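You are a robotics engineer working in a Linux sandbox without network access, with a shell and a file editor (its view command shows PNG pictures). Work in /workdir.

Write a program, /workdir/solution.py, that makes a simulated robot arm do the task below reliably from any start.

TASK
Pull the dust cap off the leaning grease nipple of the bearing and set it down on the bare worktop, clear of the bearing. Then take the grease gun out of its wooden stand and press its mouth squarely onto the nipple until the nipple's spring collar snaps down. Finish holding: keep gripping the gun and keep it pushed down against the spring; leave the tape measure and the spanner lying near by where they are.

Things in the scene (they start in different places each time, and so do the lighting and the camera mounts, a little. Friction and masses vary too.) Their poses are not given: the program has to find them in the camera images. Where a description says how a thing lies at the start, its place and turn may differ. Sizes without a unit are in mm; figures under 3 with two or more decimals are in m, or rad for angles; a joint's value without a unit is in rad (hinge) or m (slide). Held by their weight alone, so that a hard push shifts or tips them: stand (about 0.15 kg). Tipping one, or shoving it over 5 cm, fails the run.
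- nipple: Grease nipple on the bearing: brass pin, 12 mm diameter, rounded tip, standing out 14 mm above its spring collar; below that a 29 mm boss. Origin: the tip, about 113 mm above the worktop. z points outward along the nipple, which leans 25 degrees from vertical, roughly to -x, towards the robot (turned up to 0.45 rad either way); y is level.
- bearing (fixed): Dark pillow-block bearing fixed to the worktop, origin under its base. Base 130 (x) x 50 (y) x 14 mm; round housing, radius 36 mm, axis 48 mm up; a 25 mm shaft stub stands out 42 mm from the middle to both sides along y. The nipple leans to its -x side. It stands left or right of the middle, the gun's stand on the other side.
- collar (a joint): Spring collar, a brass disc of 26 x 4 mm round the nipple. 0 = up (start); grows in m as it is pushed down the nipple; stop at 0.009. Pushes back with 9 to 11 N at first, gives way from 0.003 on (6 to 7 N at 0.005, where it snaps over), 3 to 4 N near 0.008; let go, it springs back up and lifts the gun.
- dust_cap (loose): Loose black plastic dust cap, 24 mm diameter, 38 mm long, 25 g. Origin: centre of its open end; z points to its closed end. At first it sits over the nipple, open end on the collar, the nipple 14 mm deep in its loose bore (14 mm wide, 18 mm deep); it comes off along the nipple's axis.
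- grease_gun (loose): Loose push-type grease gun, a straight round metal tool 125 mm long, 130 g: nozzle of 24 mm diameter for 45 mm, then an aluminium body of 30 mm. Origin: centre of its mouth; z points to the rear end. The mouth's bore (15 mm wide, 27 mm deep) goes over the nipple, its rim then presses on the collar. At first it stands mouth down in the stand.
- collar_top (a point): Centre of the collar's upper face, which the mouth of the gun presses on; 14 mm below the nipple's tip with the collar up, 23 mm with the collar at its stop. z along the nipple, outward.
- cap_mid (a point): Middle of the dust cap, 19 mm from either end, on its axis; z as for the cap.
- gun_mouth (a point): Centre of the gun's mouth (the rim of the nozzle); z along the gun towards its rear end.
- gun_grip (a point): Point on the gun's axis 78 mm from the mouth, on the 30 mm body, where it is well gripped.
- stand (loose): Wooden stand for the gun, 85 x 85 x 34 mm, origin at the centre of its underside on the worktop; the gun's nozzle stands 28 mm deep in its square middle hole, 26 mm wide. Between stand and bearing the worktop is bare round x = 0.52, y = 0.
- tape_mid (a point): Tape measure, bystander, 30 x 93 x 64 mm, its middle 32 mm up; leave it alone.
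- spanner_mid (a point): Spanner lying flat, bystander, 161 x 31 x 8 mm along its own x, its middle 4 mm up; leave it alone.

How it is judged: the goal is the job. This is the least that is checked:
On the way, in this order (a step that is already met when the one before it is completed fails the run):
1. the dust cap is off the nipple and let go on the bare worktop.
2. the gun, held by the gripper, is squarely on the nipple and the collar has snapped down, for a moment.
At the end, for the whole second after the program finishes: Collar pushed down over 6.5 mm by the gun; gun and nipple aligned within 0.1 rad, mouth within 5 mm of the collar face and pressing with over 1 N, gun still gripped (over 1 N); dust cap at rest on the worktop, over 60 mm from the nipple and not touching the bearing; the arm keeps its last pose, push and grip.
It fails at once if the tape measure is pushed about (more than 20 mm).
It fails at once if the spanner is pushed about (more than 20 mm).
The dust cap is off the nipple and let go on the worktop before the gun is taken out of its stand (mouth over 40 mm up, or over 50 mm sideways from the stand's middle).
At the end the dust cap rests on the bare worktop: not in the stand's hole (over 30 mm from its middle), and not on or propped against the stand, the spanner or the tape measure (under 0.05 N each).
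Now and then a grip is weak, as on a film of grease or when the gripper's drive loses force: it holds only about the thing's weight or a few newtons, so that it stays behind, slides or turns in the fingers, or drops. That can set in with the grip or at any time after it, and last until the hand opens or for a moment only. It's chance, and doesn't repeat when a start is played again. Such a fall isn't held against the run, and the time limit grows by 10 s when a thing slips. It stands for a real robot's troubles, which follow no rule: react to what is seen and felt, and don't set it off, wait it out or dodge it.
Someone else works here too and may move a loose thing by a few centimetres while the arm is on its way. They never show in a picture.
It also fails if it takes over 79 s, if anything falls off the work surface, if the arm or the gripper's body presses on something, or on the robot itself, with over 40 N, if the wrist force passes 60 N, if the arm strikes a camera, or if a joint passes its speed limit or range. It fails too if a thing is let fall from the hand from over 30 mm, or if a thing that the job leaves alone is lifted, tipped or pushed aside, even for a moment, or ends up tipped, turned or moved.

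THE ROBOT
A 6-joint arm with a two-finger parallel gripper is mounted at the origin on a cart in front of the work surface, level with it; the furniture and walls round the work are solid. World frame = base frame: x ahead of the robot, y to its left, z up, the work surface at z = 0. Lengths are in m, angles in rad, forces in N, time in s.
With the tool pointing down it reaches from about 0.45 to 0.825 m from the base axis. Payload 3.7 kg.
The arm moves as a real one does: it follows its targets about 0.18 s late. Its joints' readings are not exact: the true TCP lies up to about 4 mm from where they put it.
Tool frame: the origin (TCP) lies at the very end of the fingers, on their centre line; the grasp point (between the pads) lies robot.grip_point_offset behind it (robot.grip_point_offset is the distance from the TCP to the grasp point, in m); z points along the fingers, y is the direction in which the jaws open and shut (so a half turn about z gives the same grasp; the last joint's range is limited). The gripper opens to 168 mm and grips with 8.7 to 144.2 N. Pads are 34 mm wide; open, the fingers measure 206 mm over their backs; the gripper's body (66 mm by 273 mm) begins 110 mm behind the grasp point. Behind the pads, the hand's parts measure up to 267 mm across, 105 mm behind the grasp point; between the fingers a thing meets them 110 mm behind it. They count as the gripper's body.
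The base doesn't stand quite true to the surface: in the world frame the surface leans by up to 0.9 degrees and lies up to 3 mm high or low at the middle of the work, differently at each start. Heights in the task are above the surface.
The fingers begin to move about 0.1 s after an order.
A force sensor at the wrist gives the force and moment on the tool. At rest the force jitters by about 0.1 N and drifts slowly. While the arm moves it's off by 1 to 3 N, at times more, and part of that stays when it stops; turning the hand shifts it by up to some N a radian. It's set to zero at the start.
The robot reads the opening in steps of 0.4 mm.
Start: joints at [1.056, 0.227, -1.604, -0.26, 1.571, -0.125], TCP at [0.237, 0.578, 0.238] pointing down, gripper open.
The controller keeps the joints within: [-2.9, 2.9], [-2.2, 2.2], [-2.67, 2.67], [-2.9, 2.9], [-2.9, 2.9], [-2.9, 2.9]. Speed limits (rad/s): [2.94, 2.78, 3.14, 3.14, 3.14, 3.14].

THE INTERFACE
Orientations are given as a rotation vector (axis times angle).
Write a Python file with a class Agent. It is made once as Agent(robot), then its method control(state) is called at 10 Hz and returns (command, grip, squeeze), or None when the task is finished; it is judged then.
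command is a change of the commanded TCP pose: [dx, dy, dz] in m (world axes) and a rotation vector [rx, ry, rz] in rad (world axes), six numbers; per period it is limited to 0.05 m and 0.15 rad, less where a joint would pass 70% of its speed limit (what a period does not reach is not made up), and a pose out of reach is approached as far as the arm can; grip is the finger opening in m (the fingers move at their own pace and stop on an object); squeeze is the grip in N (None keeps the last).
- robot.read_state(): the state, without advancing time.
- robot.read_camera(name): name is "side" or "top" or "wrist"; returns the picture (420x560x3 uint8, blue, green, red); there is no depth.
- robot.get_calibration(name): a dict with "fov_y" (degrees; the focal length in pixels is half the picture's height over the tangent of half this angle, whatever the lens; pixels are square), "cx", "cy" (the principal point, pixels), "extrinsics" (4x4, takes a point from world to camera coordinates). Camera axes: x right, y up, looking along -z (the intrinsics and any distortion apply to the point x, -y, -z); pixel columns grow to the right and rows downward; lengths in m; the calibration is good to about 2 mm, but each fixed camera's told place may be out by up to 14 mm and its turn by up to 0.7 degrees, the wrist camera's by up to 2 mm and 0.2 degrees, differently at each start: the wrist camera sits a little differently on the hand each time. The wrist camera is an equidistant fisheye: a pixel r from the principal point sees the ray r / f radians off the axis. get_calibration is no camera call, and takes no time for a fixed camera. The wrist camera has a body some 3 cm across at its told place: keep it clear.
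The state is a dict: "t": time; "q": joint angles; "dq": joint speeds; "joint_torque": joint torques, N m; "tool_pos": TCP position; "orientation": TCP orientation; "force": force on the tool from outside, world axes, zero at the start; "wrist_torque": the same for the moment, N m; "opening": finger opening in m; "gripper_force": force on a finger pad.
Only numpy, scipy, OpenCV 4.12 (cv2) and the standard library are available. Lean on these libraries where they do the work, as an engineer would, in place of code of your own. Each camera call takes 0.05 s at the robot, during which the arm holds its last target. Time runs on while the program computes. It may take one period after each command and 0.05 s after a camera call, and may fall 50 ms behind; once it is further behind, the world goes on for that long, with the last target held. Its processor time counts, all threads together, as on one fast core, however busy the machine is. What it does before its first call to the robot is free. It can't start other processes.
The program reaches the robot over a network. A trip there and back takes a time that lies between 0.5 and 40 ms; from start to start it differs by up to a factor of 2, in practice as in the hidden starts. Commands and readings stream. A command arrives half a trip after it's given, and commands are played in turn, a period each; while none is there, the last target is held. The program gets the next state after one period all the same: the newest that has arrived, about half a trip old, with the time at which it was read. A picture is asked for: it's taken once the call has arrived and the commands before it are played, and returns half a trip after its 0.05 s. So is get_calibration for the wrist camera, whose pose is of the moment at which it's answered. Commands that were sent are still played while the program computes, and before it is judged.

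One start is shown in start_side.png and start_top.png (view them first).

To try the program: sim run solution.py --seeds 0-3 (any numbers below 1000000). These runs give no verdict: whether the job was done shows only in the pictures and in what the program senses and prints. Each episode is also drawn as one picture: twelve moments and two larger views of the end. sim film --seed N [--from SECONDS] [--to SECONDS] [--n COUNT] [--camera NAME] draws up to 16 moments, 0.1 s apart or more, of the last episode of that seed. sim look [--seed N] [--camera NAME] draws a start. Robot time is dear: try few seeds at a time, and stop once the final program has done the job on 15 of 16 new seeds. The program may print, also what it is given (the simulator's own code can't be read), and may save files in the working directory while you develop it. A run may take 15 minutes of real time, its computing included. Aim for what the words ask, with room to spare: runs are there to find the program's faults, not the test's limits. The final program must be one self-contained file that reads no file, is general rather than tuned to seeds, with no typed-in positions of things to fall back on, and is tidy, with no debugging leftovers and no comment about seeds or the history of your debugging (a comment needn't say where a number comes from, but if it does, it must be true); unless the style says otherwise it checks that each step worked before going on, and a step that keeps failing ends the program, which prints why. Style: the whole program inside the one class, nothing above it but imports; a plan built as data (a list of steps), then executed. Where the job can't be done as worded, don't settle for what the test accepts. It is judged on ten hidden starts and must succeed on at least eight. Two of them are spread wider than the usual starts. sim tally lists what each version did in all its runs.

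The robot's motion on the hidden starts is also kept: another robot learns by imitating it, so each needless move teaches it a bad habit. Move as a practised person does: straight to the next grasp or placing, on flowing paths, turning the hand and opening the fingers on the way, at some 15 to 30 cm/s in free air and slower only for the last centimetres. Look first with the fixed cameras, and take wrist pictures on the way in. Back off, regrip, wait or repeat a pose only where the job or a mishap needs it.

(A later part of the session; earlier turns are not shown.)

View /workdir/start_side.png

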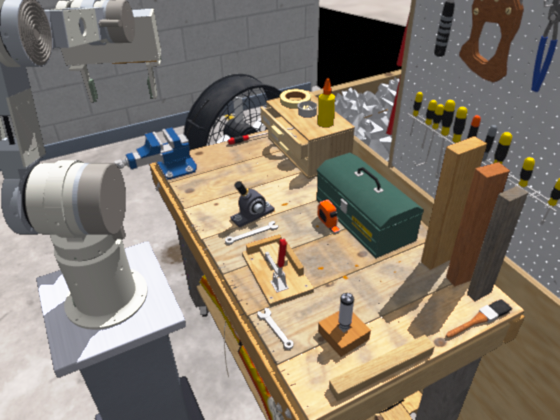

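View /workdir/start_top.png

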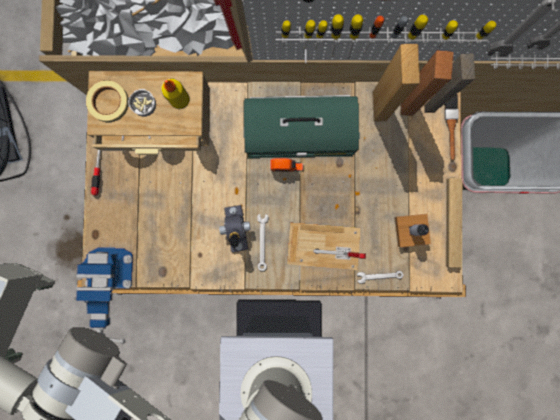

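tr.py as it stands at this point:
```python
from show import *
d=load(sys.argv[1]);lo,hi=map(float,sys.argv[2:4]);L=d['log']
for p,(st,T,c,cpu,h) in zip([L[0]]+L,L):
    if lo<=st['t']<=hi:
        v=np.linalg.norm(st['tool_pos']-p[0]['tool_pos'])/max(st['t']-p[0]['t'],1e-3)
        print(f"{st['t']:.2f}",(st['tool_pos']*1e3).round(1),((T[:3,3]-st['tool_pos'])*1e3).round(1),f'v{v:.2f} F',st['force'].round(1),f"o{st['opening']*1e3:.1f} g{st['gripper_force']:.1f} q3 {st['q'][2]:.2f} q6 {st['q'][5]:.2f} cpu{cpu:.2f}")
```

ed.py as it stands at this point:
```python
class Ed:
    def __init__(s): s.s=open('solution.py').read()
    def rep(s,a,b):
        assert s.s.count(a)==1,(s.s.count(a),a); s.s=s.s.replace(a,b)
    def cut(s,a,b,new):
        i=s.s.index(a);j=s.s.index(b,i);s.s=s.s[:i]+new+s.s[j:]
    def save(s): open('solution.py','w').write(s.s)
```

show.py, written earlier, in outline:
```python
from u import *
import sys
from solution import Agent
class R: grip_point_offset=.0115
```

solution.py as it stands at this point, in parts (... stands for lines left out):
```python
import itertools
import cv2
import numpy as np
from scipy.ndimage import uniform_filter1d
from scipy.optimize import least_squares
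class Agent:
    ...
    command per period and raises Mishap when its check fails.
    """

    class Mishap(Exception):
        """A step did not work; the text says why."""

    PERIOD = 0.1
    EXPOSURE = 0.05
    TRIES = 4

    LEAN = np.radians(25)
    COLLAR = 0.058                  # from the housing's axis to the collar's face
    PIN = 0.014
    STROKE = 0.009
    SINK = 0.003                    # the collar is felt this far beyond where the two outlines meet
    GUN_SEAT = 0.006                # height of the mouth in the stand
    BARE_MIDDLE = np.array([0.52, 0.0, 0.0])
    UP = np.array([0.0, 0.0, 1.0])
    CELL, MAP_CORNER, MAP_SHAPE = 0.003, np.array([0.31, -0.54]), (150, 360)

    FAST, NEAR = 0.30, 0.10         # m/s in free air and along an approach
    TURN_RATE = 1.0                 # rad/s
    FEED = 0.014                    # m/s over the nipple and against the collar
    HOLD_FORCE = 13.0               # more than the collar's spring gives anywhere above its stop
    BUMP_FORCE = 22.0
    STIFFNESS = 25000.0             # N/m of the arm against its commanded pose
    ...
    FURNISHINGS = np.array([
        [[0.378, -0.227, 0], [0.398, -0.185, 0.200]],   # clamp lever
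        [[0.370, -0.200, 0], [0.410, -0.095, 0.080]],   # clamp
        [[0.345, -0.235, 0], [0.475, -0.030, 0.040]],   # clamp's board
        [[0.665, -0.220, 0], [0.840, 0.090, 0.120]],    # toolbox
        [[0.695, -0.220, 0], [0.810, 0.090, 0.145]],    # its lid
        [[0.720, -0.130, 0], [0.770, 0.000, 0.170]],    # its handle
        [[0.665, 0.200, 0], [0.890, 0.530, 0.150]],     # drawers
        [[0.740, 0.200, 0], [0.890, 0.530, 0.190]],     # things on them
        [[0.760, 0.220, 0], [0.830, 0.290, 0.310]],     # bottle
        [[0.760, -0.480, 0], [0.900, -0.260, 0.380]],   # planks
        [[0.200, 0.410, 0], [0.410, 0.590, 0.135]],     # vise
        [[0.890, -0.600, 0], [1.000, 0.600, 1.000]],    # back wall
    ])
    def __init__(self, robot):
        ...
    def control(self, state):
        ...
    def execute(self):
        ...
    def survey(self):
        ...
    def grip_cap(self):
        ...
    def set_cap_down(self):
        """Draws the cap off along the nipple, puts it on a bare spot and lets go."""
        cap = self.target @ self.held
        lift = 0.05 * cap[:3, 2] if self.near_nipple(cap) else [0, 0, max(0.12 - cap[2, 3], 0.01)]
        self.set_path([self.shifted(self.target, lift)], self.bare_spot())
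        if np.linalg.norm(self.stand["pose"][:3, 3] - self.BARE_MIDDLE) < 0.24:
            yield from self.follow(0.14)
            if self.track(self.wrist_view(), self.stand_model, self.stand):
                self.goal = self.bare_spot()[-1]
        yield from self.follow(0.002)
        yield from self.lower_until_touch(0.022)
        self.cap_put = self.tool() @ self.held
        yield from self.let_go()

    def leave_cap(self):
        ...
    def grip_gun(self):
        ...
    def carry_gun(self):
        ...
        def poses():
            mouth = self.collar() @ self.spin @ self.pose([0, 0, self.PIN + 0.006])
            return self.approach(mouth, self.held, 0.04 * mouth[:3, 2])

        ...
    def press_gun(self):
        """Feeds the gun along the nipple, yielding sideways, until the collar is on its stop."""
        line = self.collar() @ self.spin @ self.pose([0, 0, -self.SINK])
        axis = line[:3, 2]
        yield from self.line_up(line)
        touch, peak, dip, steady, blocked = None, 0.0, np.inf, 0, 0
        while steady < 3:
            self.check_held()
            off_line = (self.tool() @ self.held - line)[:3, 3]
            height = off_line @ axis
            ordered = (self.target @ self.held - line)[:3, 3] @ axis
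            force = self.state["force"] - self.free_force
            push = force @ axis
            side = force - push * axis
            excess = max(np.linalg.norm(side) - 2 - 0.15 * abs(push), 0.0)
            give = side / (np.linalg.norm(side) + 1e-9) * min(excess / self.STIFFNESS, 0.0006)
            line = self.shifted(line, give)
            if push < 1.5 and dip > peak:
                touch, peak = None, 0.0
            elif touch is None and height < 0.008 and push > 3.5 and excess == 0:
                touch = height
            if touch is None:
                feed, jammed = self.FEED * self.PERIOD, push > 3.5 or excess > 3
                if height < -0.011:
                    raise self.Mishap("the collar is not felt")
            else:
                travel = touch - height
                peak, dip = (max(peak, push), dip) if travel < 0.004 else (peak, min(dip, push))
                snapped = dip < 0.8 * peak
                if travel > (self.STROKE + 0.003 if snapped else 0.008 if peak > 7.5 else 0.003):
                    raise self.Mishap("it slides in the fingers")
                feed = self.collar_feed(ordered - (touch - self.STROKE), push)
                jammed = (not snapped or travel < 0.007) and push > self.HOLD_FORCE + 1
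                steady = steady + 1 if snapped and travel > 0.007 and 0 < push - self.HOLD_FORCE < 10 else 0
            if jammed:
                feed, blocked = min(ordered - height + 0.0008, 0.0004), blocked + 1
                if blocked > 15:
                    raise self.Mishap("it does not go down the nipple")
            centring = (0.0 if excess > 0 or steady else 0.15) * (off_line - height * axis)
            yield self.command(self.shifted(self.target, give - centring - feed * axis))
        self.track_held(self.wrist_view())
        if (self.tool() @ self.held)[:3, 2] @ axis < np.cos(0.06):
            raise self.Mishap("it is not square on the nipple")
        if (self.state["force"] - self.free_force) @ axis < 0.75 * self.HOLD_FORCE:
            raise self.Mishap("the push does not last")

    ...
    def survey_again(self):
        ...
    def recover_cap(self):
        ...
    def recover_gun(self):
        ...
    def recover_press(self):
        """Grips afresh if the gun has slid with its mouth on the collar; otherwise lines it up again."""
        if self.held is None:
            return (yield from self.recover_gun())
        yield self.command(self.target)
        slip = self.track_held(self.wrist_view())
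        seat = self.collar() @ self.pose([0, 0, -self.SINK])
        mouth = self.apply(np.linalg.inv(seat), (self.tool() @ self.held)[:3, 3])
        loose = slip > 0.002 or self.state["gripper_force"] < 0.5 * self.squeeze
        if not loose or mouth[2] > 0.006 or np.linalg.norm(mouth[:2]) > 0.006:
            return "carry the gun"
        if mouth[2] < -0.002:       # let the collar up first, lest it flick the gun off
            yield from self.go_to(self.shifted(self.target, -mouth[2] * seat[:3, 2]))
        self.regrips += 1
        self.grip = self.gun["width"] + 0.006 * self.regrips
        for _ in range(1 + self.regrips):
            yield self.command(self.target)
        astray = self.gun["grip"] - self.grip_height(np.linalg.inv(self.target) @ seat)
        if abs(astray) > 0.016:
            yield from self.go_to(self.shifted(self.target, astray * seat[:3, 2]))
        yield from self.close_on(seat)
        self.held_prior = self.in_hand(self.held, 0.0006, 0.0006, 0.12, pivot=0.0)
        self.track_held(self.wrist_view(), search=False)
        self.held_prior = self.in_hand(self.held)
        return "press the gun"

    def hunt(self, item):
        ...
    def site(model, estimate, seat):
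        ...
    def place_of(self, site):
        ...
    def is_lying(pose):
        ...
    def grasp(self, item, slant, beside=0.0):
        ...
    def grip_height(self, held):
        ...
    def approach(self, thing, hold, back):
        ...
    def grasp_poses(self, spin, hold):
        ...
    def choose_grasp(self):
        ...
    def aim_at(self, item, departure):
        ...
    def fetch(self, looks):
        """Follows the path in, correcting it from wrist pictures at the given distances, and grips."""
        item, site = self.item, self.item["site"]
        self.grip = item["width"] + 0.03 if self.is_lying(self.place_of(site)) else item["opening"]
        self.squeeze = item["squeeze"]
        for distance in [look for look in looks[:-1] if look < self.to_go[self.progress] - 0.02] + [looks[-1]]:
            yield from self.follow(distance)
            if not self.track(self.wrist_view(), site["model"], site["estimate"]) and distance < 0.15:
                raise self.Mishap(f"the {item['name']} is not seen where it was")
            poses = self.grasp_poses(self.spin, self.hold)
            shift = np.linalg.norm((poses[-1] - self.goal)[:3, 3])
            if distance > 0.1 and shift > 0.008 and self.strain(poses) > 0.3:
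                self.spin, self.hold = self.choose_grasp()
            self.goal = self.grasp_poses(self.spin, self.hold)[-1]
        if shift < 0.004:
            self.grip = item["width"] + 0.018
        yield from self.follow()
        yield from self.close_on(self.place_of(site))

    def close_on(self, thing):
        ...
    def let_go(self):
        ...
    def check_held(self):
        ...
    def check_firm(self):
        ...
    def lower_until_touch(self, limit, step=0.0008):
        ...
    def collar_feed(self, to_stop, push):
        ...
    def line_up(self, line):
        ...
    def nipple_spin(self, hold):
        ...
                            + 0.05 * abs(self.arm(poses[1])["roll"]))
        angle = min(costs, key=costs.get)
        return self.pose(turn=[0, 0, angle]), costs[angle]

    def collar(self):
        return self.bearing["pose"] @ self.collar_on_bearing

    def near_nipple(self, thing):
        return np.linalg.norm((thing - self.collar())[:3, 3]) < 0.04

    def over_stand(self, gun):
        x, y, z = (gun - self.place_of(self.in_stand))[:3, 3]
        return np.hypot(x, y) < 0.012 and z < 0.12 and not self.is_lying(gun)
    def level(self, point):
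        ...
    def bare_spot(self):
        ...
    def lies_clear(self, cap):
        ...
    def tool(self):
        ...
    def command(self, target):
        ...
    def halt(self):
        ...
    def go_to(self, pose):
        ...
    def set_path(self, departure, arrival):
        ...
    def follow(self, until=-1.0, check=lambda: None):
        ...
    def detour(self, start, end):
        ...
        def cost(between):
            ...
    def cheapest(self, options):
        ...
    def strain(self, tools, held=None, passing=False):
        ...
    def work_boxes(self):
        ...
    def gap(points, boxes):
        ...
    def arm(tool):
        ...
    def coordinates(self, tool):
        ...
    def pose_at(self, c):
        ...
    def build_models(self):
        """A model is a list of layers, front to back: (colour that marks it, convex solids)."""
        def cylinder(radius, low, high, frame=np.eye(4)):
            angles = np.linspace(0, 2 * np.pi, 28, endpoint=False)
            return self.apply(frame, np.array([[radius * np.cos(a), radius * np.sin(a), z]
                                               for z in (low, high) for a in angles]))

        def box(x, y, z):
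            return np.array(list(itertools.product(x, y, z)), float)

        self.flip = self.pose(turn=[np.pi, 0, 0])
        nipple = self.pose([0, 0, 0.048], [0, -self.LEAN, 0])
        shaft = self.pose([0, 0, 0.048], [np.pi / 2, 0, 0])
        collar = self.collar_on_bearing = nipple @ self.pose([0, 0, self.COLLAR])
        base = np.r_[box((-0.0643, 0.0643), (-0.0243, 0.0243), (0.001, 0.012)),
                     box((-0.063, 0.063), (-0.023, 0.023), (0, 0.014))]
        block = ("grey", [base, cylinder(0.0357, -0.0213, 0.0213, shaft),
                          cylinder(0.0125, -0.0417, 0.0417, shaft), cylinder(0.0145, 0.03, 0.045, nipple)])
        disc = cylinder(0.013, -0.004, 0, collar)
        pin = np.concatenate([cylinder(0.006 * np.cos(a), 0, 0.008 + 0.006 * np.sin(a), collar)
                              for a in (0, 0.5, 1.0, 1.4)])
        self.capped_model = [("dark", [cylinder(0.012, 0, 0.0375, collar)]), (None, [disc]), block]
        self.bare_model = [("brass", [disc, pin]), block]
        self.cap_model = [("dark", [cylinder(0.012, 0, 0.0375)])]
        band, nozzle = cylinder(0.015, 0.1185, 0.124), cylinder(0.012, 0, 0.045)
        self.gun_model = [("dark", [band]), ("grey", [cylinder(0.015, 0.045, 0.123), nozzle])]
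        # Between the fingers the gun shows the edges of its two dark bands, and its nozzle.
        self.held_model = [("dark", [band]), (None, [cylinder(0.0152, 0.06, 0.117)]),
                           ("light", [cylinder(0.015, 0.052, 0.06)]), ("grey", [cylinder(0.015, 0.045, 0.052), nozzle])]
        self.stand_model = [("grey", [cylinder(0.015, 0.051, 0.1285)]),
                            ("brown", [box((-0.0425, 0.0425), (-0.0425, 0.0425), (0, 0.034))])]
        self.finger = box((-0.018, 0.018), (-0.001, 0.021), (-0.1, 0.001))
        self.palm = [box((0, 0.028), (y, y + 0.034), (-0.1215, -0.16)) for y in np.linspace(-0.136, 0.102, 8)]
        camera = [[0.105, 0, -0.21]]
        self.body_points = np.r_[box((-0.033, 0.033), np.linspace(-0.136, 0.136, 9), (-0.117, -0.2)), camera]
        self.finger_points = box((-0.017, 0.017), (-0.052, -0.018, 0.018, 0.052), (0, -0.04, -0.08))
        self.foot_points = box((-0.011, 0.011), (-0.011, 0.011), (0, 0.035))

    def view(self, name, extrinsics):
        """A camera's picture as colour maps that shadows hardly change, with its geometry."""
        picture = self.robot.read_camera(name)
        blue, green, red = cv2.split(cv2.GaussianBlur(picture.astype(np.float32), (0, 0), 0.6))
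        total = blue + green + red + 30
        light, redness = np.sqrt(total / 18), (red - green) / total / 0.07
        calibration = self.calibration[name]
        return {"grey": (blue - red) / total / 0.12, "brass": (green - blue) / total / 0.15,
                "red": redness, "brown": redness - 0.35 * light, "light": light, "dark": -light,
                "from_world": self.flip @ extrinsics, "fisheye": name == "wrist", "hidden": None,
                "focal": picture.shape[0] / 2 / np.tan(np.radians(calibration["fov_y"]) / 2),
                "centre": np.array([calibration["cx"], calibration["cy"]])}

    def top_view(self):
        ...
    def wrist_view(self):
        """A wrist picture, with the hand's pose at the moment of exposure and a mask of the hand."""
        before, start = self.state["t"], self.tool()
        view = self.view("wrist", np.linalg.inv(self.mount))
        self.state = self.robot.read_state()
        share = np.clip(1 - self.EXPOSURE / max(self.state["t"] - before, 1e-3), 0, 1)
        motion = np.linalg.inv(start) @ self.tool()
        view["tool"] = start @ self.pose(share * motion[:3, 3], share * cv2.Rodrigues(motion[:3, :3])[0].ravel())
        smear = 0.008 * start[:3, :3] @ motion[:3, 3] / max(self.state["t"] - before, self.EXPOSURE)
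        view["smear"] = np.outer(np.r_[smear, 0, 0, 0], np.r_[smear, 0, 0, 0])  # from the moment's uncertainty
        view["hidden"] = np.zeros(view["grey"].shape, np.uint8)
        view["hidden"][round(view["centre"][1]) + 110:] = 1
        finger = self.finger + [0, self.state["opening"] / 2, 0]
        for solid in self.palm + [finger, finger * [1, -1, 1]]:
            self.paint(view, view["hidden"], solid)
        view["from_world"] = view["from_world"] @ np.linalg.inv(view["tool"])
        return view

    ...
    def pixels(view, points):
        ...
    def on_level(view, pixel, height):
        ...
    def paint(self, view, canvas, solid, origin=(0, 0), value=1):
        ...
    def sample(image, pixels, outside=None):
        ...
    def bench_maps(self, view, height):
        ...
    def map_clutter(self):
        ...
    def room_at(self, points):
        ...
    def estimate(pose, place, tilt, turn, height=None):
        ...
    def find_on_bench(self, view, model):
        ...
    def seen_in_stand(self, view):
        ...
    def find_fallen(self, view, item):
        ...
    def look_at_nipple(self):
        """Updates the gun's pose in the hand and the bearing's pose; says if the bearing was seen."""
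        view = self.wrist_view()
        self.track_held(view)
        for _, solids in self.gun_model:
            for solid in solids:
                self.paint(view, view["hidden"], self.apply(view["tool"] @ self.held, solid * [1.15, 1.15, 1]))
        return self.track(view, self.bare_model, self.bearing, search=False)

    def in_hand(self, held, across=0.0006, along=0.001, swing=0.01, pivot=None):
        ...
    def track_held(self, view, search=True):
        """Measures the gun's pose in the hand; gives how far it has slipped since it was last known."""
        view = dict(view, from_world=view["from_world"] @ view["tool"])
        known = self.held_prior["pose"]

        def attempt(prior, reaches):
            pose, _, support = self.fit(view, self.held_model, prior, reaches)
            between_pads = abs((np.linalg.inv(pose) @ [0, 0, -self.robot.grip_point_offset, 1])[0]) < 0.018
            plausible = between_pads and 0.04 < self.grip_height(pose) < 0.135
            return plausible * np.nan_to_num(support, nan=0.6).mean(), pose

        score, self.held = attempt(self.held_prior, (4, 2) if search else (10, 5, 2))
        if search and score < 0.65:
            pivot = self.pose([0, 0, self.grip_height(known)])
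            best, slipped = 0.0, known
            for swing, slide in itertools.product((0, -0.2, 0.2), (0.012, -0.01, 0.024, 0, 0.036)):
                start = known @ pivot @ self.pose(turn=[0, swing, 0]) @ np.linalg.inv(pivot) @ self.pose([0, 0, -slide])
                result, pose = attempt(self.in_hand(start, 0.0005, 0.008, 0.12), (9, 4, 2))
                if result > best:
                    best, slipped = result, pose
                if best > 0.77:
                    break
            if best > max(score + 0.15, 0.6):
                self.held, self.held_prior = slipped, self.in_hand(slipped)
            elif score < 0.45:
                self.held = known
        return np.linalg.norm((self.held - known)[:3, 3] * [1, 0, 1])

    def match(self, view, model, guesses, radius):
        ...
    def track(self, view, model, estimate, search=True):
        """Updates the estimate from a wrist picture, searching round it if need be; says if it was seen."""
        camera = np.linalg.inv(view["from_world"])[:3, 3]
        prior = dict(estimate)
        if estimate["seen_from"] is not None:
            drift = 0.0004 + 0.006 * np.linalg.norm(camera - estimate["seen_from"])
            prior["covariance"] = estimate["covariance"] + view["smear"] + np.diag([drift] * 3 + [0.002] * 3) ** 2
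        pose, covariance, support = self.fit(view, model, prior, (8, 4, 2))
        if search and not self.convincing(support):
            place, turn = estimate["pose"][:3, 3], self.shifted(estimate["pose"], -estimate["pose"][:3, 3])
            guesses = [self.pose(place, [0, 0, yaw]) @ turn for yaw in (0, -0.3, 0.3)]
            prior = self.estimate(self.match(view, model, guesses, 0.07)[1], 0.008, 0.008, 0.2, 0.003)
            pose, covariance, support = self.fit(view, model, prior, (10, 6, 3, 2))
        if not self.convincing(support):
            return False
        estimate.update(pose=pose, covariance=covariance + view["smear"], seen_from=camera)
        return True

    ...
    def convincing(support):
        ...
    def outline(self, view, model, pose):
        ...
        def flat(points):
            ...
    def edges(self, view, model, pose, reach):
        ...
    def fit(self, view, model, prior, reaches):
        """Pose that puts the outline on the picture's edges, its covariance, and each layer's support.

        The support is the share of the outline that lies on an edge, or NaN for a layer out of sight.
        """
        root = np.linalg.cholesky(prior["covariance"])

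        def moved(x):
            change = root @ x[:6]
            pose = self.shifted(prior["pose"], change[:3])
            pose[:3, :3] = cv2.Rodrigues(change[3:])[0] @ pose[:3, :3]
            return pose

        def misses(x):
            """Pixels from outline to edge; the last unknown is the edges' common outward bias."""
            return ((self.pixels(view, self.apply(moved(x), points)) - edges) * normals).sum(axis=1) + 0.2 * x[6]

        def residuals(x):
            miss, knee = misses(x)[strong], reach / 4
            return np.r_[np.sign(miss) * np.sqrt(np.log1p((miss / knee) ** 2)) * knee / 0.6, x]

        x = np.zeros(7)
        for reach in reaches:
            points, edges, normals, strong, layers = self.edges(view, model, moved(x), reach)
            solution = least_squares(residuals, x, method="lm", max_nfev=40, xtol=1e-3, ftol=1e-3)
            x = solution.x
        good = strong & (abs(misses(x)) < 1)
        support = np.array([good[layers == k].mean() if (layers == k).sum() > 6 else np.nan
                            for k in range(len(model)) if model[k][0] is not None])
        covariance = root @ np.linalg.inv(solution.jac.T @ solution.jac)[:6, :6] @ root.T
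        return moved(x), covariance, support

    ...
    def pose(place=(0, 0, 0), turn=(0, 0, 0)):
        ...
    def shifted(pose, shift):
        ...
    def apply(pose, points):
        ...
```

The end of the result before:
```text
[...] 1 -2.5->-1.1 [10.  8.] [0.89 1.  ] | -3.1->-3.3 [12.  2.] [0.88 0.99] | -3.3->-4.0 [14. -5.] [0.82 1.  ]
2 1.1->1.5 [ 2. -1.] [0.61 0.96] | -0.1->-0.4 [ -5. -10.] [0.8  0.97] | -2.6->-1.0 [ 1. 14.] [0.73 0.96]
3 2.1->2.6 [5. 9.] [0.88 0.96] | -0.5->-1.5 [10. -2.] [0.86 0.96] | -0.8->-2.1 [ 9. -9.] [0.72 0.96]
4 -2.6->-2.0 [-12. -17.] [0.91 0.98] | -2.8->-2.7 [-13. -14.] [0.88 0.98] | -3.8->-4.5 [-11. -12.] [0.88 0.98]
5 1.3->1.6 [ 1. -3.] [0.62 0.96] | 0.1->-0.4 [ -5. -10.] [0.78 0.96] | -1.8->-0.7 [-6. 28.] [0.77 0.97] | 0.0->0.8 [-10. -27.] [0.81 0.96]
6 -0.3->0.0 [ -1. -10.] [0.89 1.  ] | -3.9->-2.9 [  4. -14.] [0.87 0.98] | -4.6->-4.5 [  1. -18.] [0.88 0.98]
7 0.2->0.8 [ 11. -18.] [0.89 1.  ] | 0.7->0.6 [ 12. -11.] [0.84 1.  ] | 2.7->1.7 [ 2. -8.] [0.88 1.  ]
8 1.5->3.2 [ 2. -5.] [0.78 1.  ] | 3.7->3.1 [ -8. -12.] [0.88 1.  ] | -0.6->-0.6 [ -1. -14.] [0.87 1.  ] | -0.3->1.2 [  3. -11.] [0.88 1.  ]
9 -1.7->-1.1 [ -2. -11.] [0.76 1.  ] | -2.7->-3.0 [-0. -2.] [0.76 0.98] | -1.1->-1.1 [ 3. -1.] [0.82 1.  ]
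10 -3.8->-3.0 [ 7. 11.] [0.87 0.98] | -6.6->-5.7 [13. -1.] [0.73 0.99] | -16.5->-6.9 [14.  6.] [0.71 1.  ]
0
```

```bash
cd /workdir; cat dev.py > dev_c.py; cat >> dev_c.py <<'E'
    def press_gun(s):
        line=s.collar()@s.spin;yield from s.line_up(line);axis=line[:3,2]
        def P(): return s.apply(np.linalg.inv(line),(s.tool()@s.held)[:3,3])
        for k in range(45):
            p=P()
            if (s.state['force']-s.free_force)@axis>3.5: break
            yield s.command(s.shifted(s.target,-(.0014 if p[2]>.005 else .0005)*axis-.15*line[:3,:2]@p[:2]))
        print('contact',(P()*1e3).round(2).tolist(),'slant',np.degrees(np.arcsin(-s.held[0,2])).round())
        T0=s.shifted(s.target,axis*((s.tool()-s.target)[:3,3]@axis+.0015))
        for k in range(4): yield s.command(T0)
        F0=s.state['force']
        for ax,sg in((0,1),(0,-1),(1,1),(1,-1)):
            d=sg*line[:3,ax]
            for k in range(16):
                yield s.command(s.shifted(s.target,.0003*d))
                if -(s.state['force']-F0)@d>2.0: break
            print('probe',ax,sg,(P()*1e3).round(2).tolist());
            for k in range(3): yield s.command(T0)
E
sim run dev_c.py --seeds 9-11
```

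```text
seed 9: ran (26.85 s)
  peaks (forces smoothed over 0.04 s; joint_speed as a share of its limit): {'wrist_N': 20.53, 'joint_speed': 0.25}
  printed:
    contact [0.52, 0.21, -2.12] slant 5.0
    probe 0 1 [2.33, -0.1, -0.05]
    probe 0 -1 [-3.65, -0.12, 0.22]
    probe 1 1 [0.16, 2.02, -0.02]
    probe 1 -1 [-0.04, -2.77, 0.15]
    done: the cap is on the worktop and the gun holds the collar down
    log 12 [('survey the bench', 0.0), ('grip the cap', 0.0), ('set the cap down', 4.8), ('leave the cap', 8.8), ('grip the gun', 9.5), ('carry the gun', 12.4), ('press the gun', 16.3)] max cpu 0.09
seed 10: ran (25.45 s)
  peaks (forces smoothed over 0.04 s; joint_speed as a share of its limit): {'wrist_N': 15.94, 'joint_speed': 0.29}
  printed:
    contact [0.38, 0.25, -2.25] slant 11.0
    probe 0 1 [2.09, 0.33, -0.25]
    probe 0 -1 [-3.44, -0.2, -0.26]
    probe 1 1 [-0.04, 1.89, -0.53]
    probe 1 -1 [-0.05, -2.17, -0.16]
    done: the cap is on the worktop and the gun holds the collar down
    log 11 [('survey the bench', 0.0), ('grip the cap', 0.0), ('set the cap down', 4.8), ('leave the cap', 8.6), ('grip the gun', 9.2), ('carry the gun', 11.9), ('press the gun', 15.5)] max cpu 0.09
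seed 11: ran (30.27 s, 0.15 s of it while the program computed)
  peaks (forces smoothed over 0.04 s; joint_speed as a share of its limit): {'wrist_N': 10.95, 'joint_speed': 0.27}
  printed:
    11.7 s, grip the gun: the gun is not seen where it was
    contact [0.42, 0.04, -3.2] slant 17.0
    probe 0 1 [4.18, 0.04, -1.28]
    probe 0 -1 [-4.22, -0.01, -1.28]
    probe 1 1 [-0.01, 2.42, -1.28]
    probe 1 -1 [-0.11, -2.4, -1.44]
    done: the cap is on the worktop and the gun holds the collar down
    log 13 [('survey the bench', 0.0), ('grip the cap', 0.0), ('set the cap down', 5.5), ('leave the cap', 9.8), ('grip the gun', 10.5), ('grip the gun', 12.7), ('carry the gun', 14.9), ('press the gun', 18.9)] max cpu 0.16
seed 9 drawn, picture: /workdir/pics/film_16_9.png
seed 10 drawn, picture: /workdir/pics/film_16_10.png
seed 11 drawn, picture: /workdir/pics/film_16_11.png
3 run
```

```bash
cd /workdir; python3 show.py 13 4 11; python3 tr.py 13 9.6 15 | awk 'NR%2==0' | cut -c1-110
```

View /workdir/a.png

```text
4 7.3 stand_model [560.9 215.1  -6.2] [ 0.003 -0.001  1.   ] col  [nan  1.] [0.6 2.2 1.9]
4 7.3 stand_model [561.4 213.4  -4.7] [ 0.003 -0.002  1.   ] col  [nan  1.] [0.5 2.  1.6]
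5 10.4 cap_model [517.2 -21.4  -2. ] [ 0.077 -0.003  0.997] col  [1.] [1.6 0.2 2.1]
6 11.1 stand_model [561.6 217.   -3.3] [-0.005  0.002  1.   ] col  [0.74 0.89] [0.4 0.6 1. ]
7 11.6 stand_model [561.8 211.4  -8.3] [-0.008  0.021  1.   ] col  [0.49 0.8 ] [0.5 0.3 1.2]
7 11.6 stand_model [562.4 210.1  -6.2] [-0.001  0.03   1.   ] col  [0.49 0.89] [0.6 0.3 1.5]
8 12.6 stand_model [562.1 208.7  -6.5] [-0.003  0.004  1.   ] col  [0.87 1.  ] [0.5 0.1 1.2]
9 13.2 stand_model [562.4 209.1  -6.8] [-0.001  0.005  1.   ] col  [0.83 1.  ] [0.4 0.1 1. ]
10 13.8 stand_model [563.  208.2  -6.8] [-0.002  0.005  1.   ] col  [0.88 1.  ] [0.4 0.1 0.8]
11 15.3 held_model [23.4  1.7 64.9] [-0.299  0.001 -0.954] col  [1.   1.   0.54] [0.4 0.2 0.6]
9.74 [517.  -19.8  14.6] [-0.9 -0.2  1. ] v0.00 F [0.1 1.2 9.5] o23.6 g15.0 q3 -1.67 q6 -0.14 cpu0.00
9.94 [515.8 -19.7  15. ] [ 0.3 -0.3  6.8] v0.01 F [-0.5  0.4  0.9] o39.6 g0.0 q3 -1.67 q6 -0.14 cpu0.00
10.14 [515.  -19.5  17.8] [ 1.1 -0.5 27.8] v0.02 F [ 0.5  0.6 -0. ] o41.9 g0.0 q3 -1.67 q6 -0.14 cpu0.00
10.34 [515.5 -19.6  33.6] [ 0.7 -0.4 50. ] v0.10 F [ 0.1  0.3 -1.2] o41.9 g0.0 q3 -1.66 q6 -0.14 cpu0.00
10.62 [518.2 -20.   78.3] [-1.2  4.7 43.4] v0.17 F [ 0.5 -0.3  2.7] o41.9 g0.0 q3 -1.61 q6 -0.14 cpu0.00
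10.82 [516.5 -18.4 104.6] [ 5.5 30.  45.9] v0.15 F [-1.1 -0.3  0.1] o61.3 g0.0 q3 -1.57 q6 -0.14 cpu0.00
11.03 [520.8  -3.5 138.1] [10.6 65.5 31.6] v0.19 F [ 0.4 -1.2  0.2] o87.9 g0.0 q3 -1.51 q6 -0.13 cpu0.00
11.32 [531.   53.7 167.8] [10.1 70.9 13.9] v0.23 F [0.5 1.7 1.5] o90.1 g0.0 q3 -1.45 q6 -0.10 cpu0.00
11.52 [537.6  94.4 177.7] [12.9 83.4  3.3] v0.26 F [-0.5 -0.2  0.2] o90.1 g0.0 q3 -1.42 q6 -0.08 cpu0.00
11.80 [548.1 168.  182.5] [ 2.4  9.7 -0.8] v0.25 F [1.  3.5 0.9] o90.1 g0.0 q3 -1.35 q6 -0.04 cpu0.00
12.00 [549.9 176.2 181.6] [0.7 1.6 6.4] v0.02 F [0.1 0.9 0.9] o90.1 g0.0 q3 -1.35 q6 -0.04 cpu0.00
12.20 [551.  176.4 185.1] [-0.4  1.4 11.4] v0.02 F [ 0.   0.  -0.1] o90.1 g0.0 q3 -1.34 q6 -0.04 cpu0.00
12.40 [551.1 177.  193.1] [-0.6  0.7  6.8] v0.04 F [0.4 0.  0.7] o90.1 g0.0 q3 -1.32 q6 -0.04 cpu0.00
12.60 [551.  177.7 199.2] [-0.3  0.6  0.2] v0.02 F [0.2 0.  0.6] o90.1 g0.0 q3 -1.30 q6 -0.04 cpu0.06
12.93 [550.6 178.  200.3] [ 1.5  5.8 -6.5] v0.00 F [-0.1  0.2 -0.1] o90.1 g0.0 q3 -1.30 q6 -0.04 cpu0.00
13.13 [552.4 181.2 199. ] [  2.6  14.5 -18.7] v0.03 F [-0.5 -0.3  1.6] o90.1 g0.0 q3 -1.30 q6 -0.04 cpu0.00
13.42 [553.8 194.2 182.8] [  4.1  11.7 -26.1] v0.08 F [ 0.   1.1 -0.8] o90.1 g0.0 q3 -1.32 q6 -0.03 cpu0.00
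13.62 [557.7 202.1 169.2] [  1.    6.6 -45.5] v0.10 F [-0.4  0.4  0.8] o90.1 g0.0 q3 -1.33 q6 -0.03 cpu0.00
13.82 [558.7 208.1 140.4] [  0.5   0.1 -50.7] v0.16 F [-1.5  1.4  1.4] o90.1 g0.0 q3 -1.38 q6 -0.03 cpu0.02
14.10 [559.1 209.  102.6] [  0.4  -1.3 -32.3] v0.09 F [-1.   0.9  1.6] o84.9 g0.0 q3 -1.44 q6 -0.03 cpu0.00
14.30 [559.  208.9  79.8] [  0.4  -1.2 -13.6] v0.12 F [-0.1  0.9 -0.8] o55.0 g0.0 q3 -1.47 q6 -0.03 cpu0.00
14.50 [559.1 208.1  68.5] [ 0.4 -0.5 -2.3] v0.03 F [ 0.1 -0.  -0.1] o48.2 g0.0 q3 -1.48 q6 -0.03 cpu0.00
14.70 [560.  208.1  67.8] [-0.5 -0.4 -1.5] v0.00 F [0.1 0.6 1.1] o42.6 g0.0 q3 -1.48 q6 -0.03 cpu0.00
14.90 [560.  208.   67.5] [-0.6 -0.3  0.2] v0.00 F [-1.1  0.6  6.9] o28.8 g79.9 q3 -1.49 q6 -0.03 cpu0.01
```

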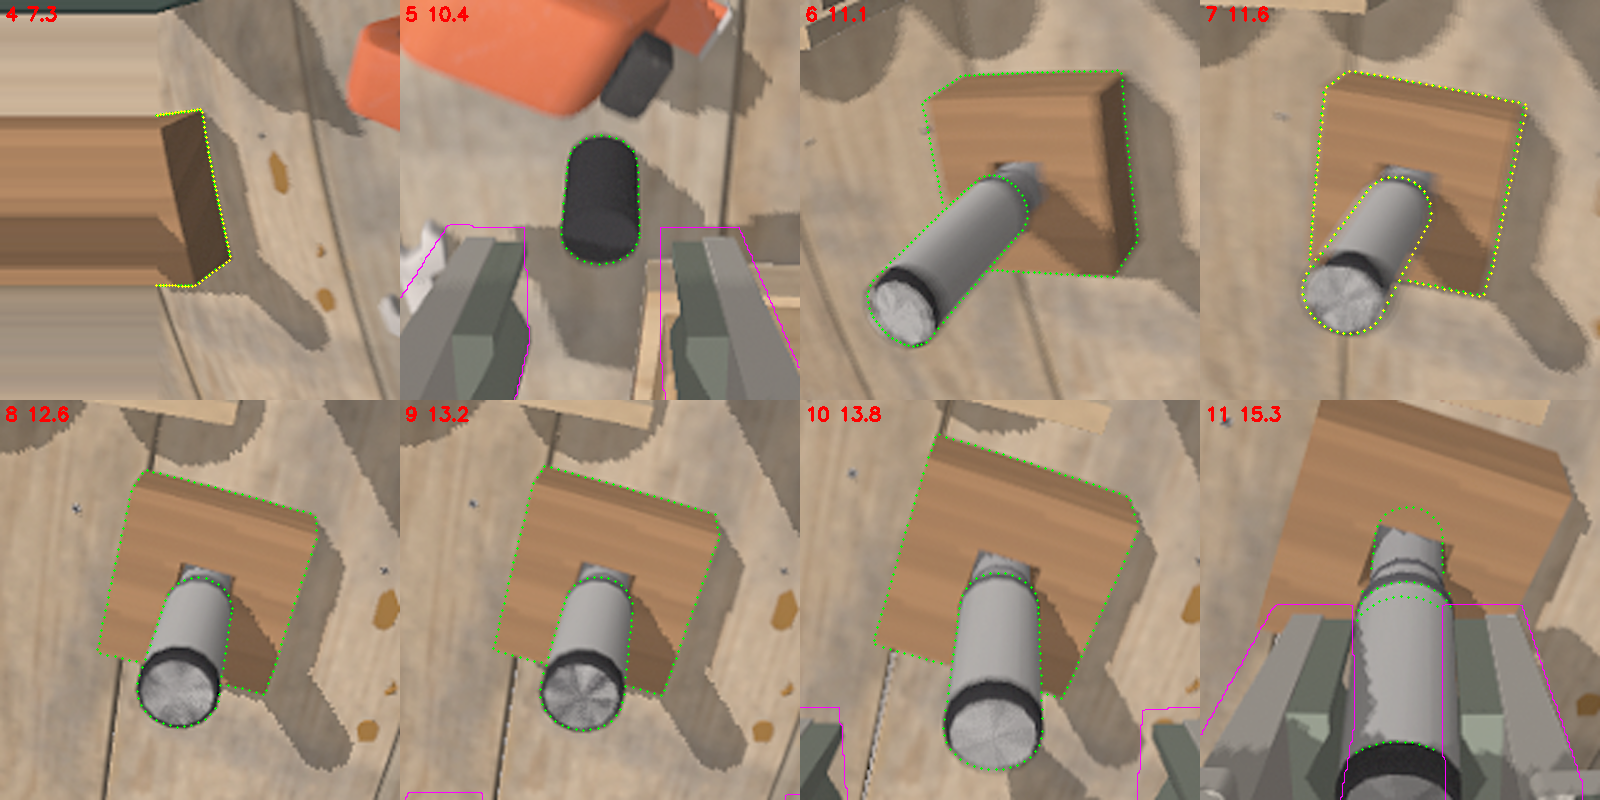

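```bash
cd /workdir; python3 - <<'E'
from ed import *
e=Ed()
e.rep("    EXPOSURE = 0.05\n","    PICTURE_AGE = 0.062             # s from the middle of an exposure to the first state after it\n")
e.rep("    SINK = 0.003                    # the collar is felt this far beyond where the two outlines meet\n","    DEPTH_BIAS = 0.001              # the collar is felt this much further from the camera than it is seen\n")
e.cut('        share = np.clip(1 - self.EXPOSURE','        view["smear"]','''        interval = max(self.state["t"] - before, 0.05)
        share = 1 - self.PICTURE_AGE / interval
        motion = np.linalg.inv(start) @ self.tool()
        view["tool"] = start @ self.pose(share * motion[:3, 3], share * cv2.Rodrigues(motion[:3, :3])[0].ravel())
        velocity = start[:3, :3] @ motion[:3, 3] / interval
        view["tolerance"] += 5 * np.linalg.norm(velocity)
        smear = 0.01 * velocity
''')
e.rep('''"fisheye": name == "wrist", "hidden": None,''','''"fisheye": name == "wrist",
                "hidden": None, "tolerance": 1.0,''')
e.rep("(abs(misses(x)) < 1)",'(abs(misses(x)) < view["tolerance"])')
e.rep('''view = dict(view, from_world=view["from_world"] @ view["tool"])''','''view = dict(view, from_world=view["from_world"] @ view["tool"], tolerance=1.0)''')
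e.rep("b > 0.2,","b > 0.2 / view[\"tolerance\"],")
e.rep('''            if not self.track(self.wrist_view(), site["model"], site["estimate"]) and distance < 0.15:
                raise self.Mishap(f"the {item['name']} is not seen where it was")
''','''            if not self.track(self.wrist_view(), site["model"], site["estimate"]) and distance < 0.15:
                yield from self.follow(distance - 0.02)
                if not self.track(self.wrist_view(), site["model"], site["estimate"]):
                    raise self.Mishap(f"the {item['name']} is not seen where it was")
''')
e.rep("self.follow(0.14)","self.follow(0.09)")
e.rep("line = self.collar() @ self.spin @ self.pose([0, 0, -self.SINK])","line = self.seat()")
e.rep("seat = self.collar() @ self.pose([0, 0, -self.SINK])","seat = self.seat()")
e.rep("mouth = self.collar() @ self.spin @ self.pose([0, 0, self.PIN + 0.006])","mouth = self.seat() @ self.pose([0, 0, self.PIN + 0.006])")
e.rep('''    def near_nipple(''','''    def seat(self):
        """The held gun's pose when its mouth just touches the raised collar."""
        seat = self.collar() @ self.spin
        ray = seat[:3, 3] - (seat @ np.linalg.inv(self.held) @ self.mount)[:3, 3]
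        return self.shifted(seat, self.DEPTH_BIAS * ray / np.linalg.norm(ray))

    def near_nipple(''')
e.save()
E
cat > summ.py <<'E'
from show import *
for k in range(int(sys.argv[1]),int(sys.argv[2])):
    d=load(k);L=d['log'];fs=[f for f in d['fits'] if f['name']=='bare_model']
    tp=[t for n,t in d['marks'] if n.startswith('press')]
    if not tp: print(k,'no press');continue
    C=fs[-1]['out'][0]@a.collar_on_bearing;Ci=np.linalg.inv(C);rows=[(st,h) for st,T,c,cpu,h in L if st['t']>=tp[0] and h is not None];F0=rows[0][0]['force']
    H=np.array([(Ci@a.pose(st['tool_pos'],st['orientation'])@h)[2,3] for st,h in rows])*1e3;F=np.array([Ci[:3,:3]@(st['force']-F0) for st,h in rows]);i=np.argmax(F[:,2]>3.5)
    st,h=rows[-1];G=Ci@a.pose(st['tool_pos'],st['orientation'])@h
    gf=[(round(s['t'],1),round(s['gripper_force'],1)) for (s,_,c,_,hh),(p,*_) in zip(L[1:],L) if c is not None and hh is not None and s['gripper_force']<.7*c[2]<=p['gripper_force']]
    Fall=np.array([np.linalg.norm(l[0]['force']) for l in L]);tt=np.array([l[0]['t'] for l in L]);pre=tt<tp[0]
    sf=[f['out'][0][:2,3] for f in d['fits'] if f['name']=='stand_model' and f['view']>0 and f['out'][2].min()>.5]
    print(k,'b',C[:2,3].round(2),f'touch {H[i]:.1f} end {H[-2]:.1f} F {F[-1,2]:.1f} side-before {np.linalg.norm(F[:max(i,1),:2],axis=1).max():.1f} ang {np.arccos(G[2,2]):.3f} slant {np.degrees(np.arcsin(-h[0,2])):.0f} psi {np.arctan2(G[1,0],G[0,0]):.1f} preF {Fall[pre].max():.0f}@{tt[pre][Fall[pre].argmax()]:.1f} q3 {min(l[0]["q"][2] for l in L):.2f} standmove {np.linalg.norm(sf[-1]-sf[0])*1e3:.0f}','weak',[(float(a),float(b)) for a,b in gf])
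E
sim run dev.py --seeds 27-32 | grep -v drawn; python3 summ.py 14 20
```

```text
seed 27: ran (21.82 s, 0.09 s of it while the program computed)
  peaks (forces smoothed over 0.04 s; joint_speed as a share of its limit): {'wrist_N': 27.16, 'joint_speed': 0.39}
  printed:
    done: the cap is on the worktop and the gun holds the collar down
    log 15 [('survey the bench', 0.0), ('grip the cap', 0.0), ('set the cap down', 5.0), ('leave the cap', 9.2), ('grip the gun', 9.9), ('carry the gun', 12.6), ('press the gun', 16.6)] max cpu 0.13
seed 28: ran (18.88 s, 0.05 s of it while the program computed)
  peaks (forces smoothed over 0.04 s; joint_speed as a share of its limit): {'wrist_N': 20.26, 'joint_speed': 0.29}
  printed:
    done: the cap is on the worktop and the gun holds the collar down
    log 14 [('survey the bench', 0.0), ('grip the cap', 0.0), ('set the cap down', 3.2), ('leave the cap', 7.3), ('grip the gun', 8.0), ('carry the gun', 10.7), ('press the gun', 14.6)] max cpu 0.07
seed 29: ran (19.17 s)
  peaks (forces smoothed over 0.04 s; joint_speed as a share of its limit): {'wrist_N': 19.81, 'joint_speed': 0.32}
  printed:
    done: the cap is on the worktop and the gun holds the collar down
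    log 16 [('survey the bench', 0.0), ('grip the cap', 0.0), ('set the cap down', 3.0), ('leave the cap', 6.9), ('grip the gun', 7.6), ('carry the gun', 10.7), ('press the gun', 14.7)] max cpu 0.07
seed 30: ran (19.23 s)
  peaks (forces smoothed over 0.04 s; joint_speed as a share of its limit): {'wrist_N': 20.58, 'joint_speed': 0.4}
  printed:
    done: the cap is on the worktop and the gun holds the collar down
    log 17 [('survey the bench', 0.0), ('grip the cap', 0.0), ('set the cap down', 3.4), ('leave the cap', 7.4), ('grip the gun', 8.1), ('carry the gun', 11.1), ('press the gun', 14.9)] max cpu 0.08
seed 31: ran (20.91 s)
  peaks (forces smoothed over 0.04 s; joint_speed as a share of its limit): {'wrist_N': 22.98, 'joint_speed': 0.25}
  printed:
    done: the cap is on the worktop and the gun holds the collar down
    log 18 [('survey the bench', 0.0), ('grip the cap', 0.0), ('set the cap down', 5.0), ('leave the cap', 9.1), ('grip the gun', 9.7), ('carry the gun', 12.4), ('press the gun', 16.1)] max cpu 0.06
seed 32: ran (23.49 s, 0.14 s of it while the program computed)
  peaks (forces smoothed over 0.04 s; joint_speed as a share of its limit): {'wrist_N': 30.47, 'joint_speed': 0.35}
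  printed:
    done: the cap is on the worktop and the gun holds the collar down
    log 19 [('survey the bench', 0.0), ('grip the cap', 0.0), ('set the cap down', 5.1), ('leave the cap', 9.7), ('grip the gun', 10.3), ('carry the gun', 13.3), ('press the gun', 17.1)] max cpu 0.13
6 run
14 b [0.49 0.37] touch -2.1 end -10.6 F 20.3 side-before 1.2 ang 0.004 slant 17 psi 1.1 preF 15@7.0 q3 -2.23 standmove 4 weak []
15 b [ 0.41 -0.3 ] touch -2.5 end -10.7 F 13.5 side-before 0.8 ang 0.001 slant 23 psi -1.1 preF 16@9.0 q3 -2.44 standmove 2 weak []
16 b [0.39 0.27] touch -1.9 end -10.7 F 20.3 side-before 1.1 ang 0.005 slant 23 psi 1.1 preF 18@6.7 q3 -2.28 standmove 5 weak []
17 b [0.53 0.17] touch -3.9 end -12.3 F 21.1 side-before 1.1 ang 0.007 slant 17 psi 1.1 preF 18@7.2 q3 -2.27 standmove 5 weak []
18 b [ 0.55 -0.31] touch -3.8 end -12.9 F 17.9 side-before 1.0 ang 0.007 slant 5 psi -1.1 preF 19@8.8 q3 -2.30 standmove 1 weak []
19 b [ 0.43 -0.31] touch -5.2 end -13.7 F 17.8 side-before 5.6 ang 0.005 slant 24 psi -1.1 preF 17@9.5 q3 -2.50 standmove 12 weak []
```

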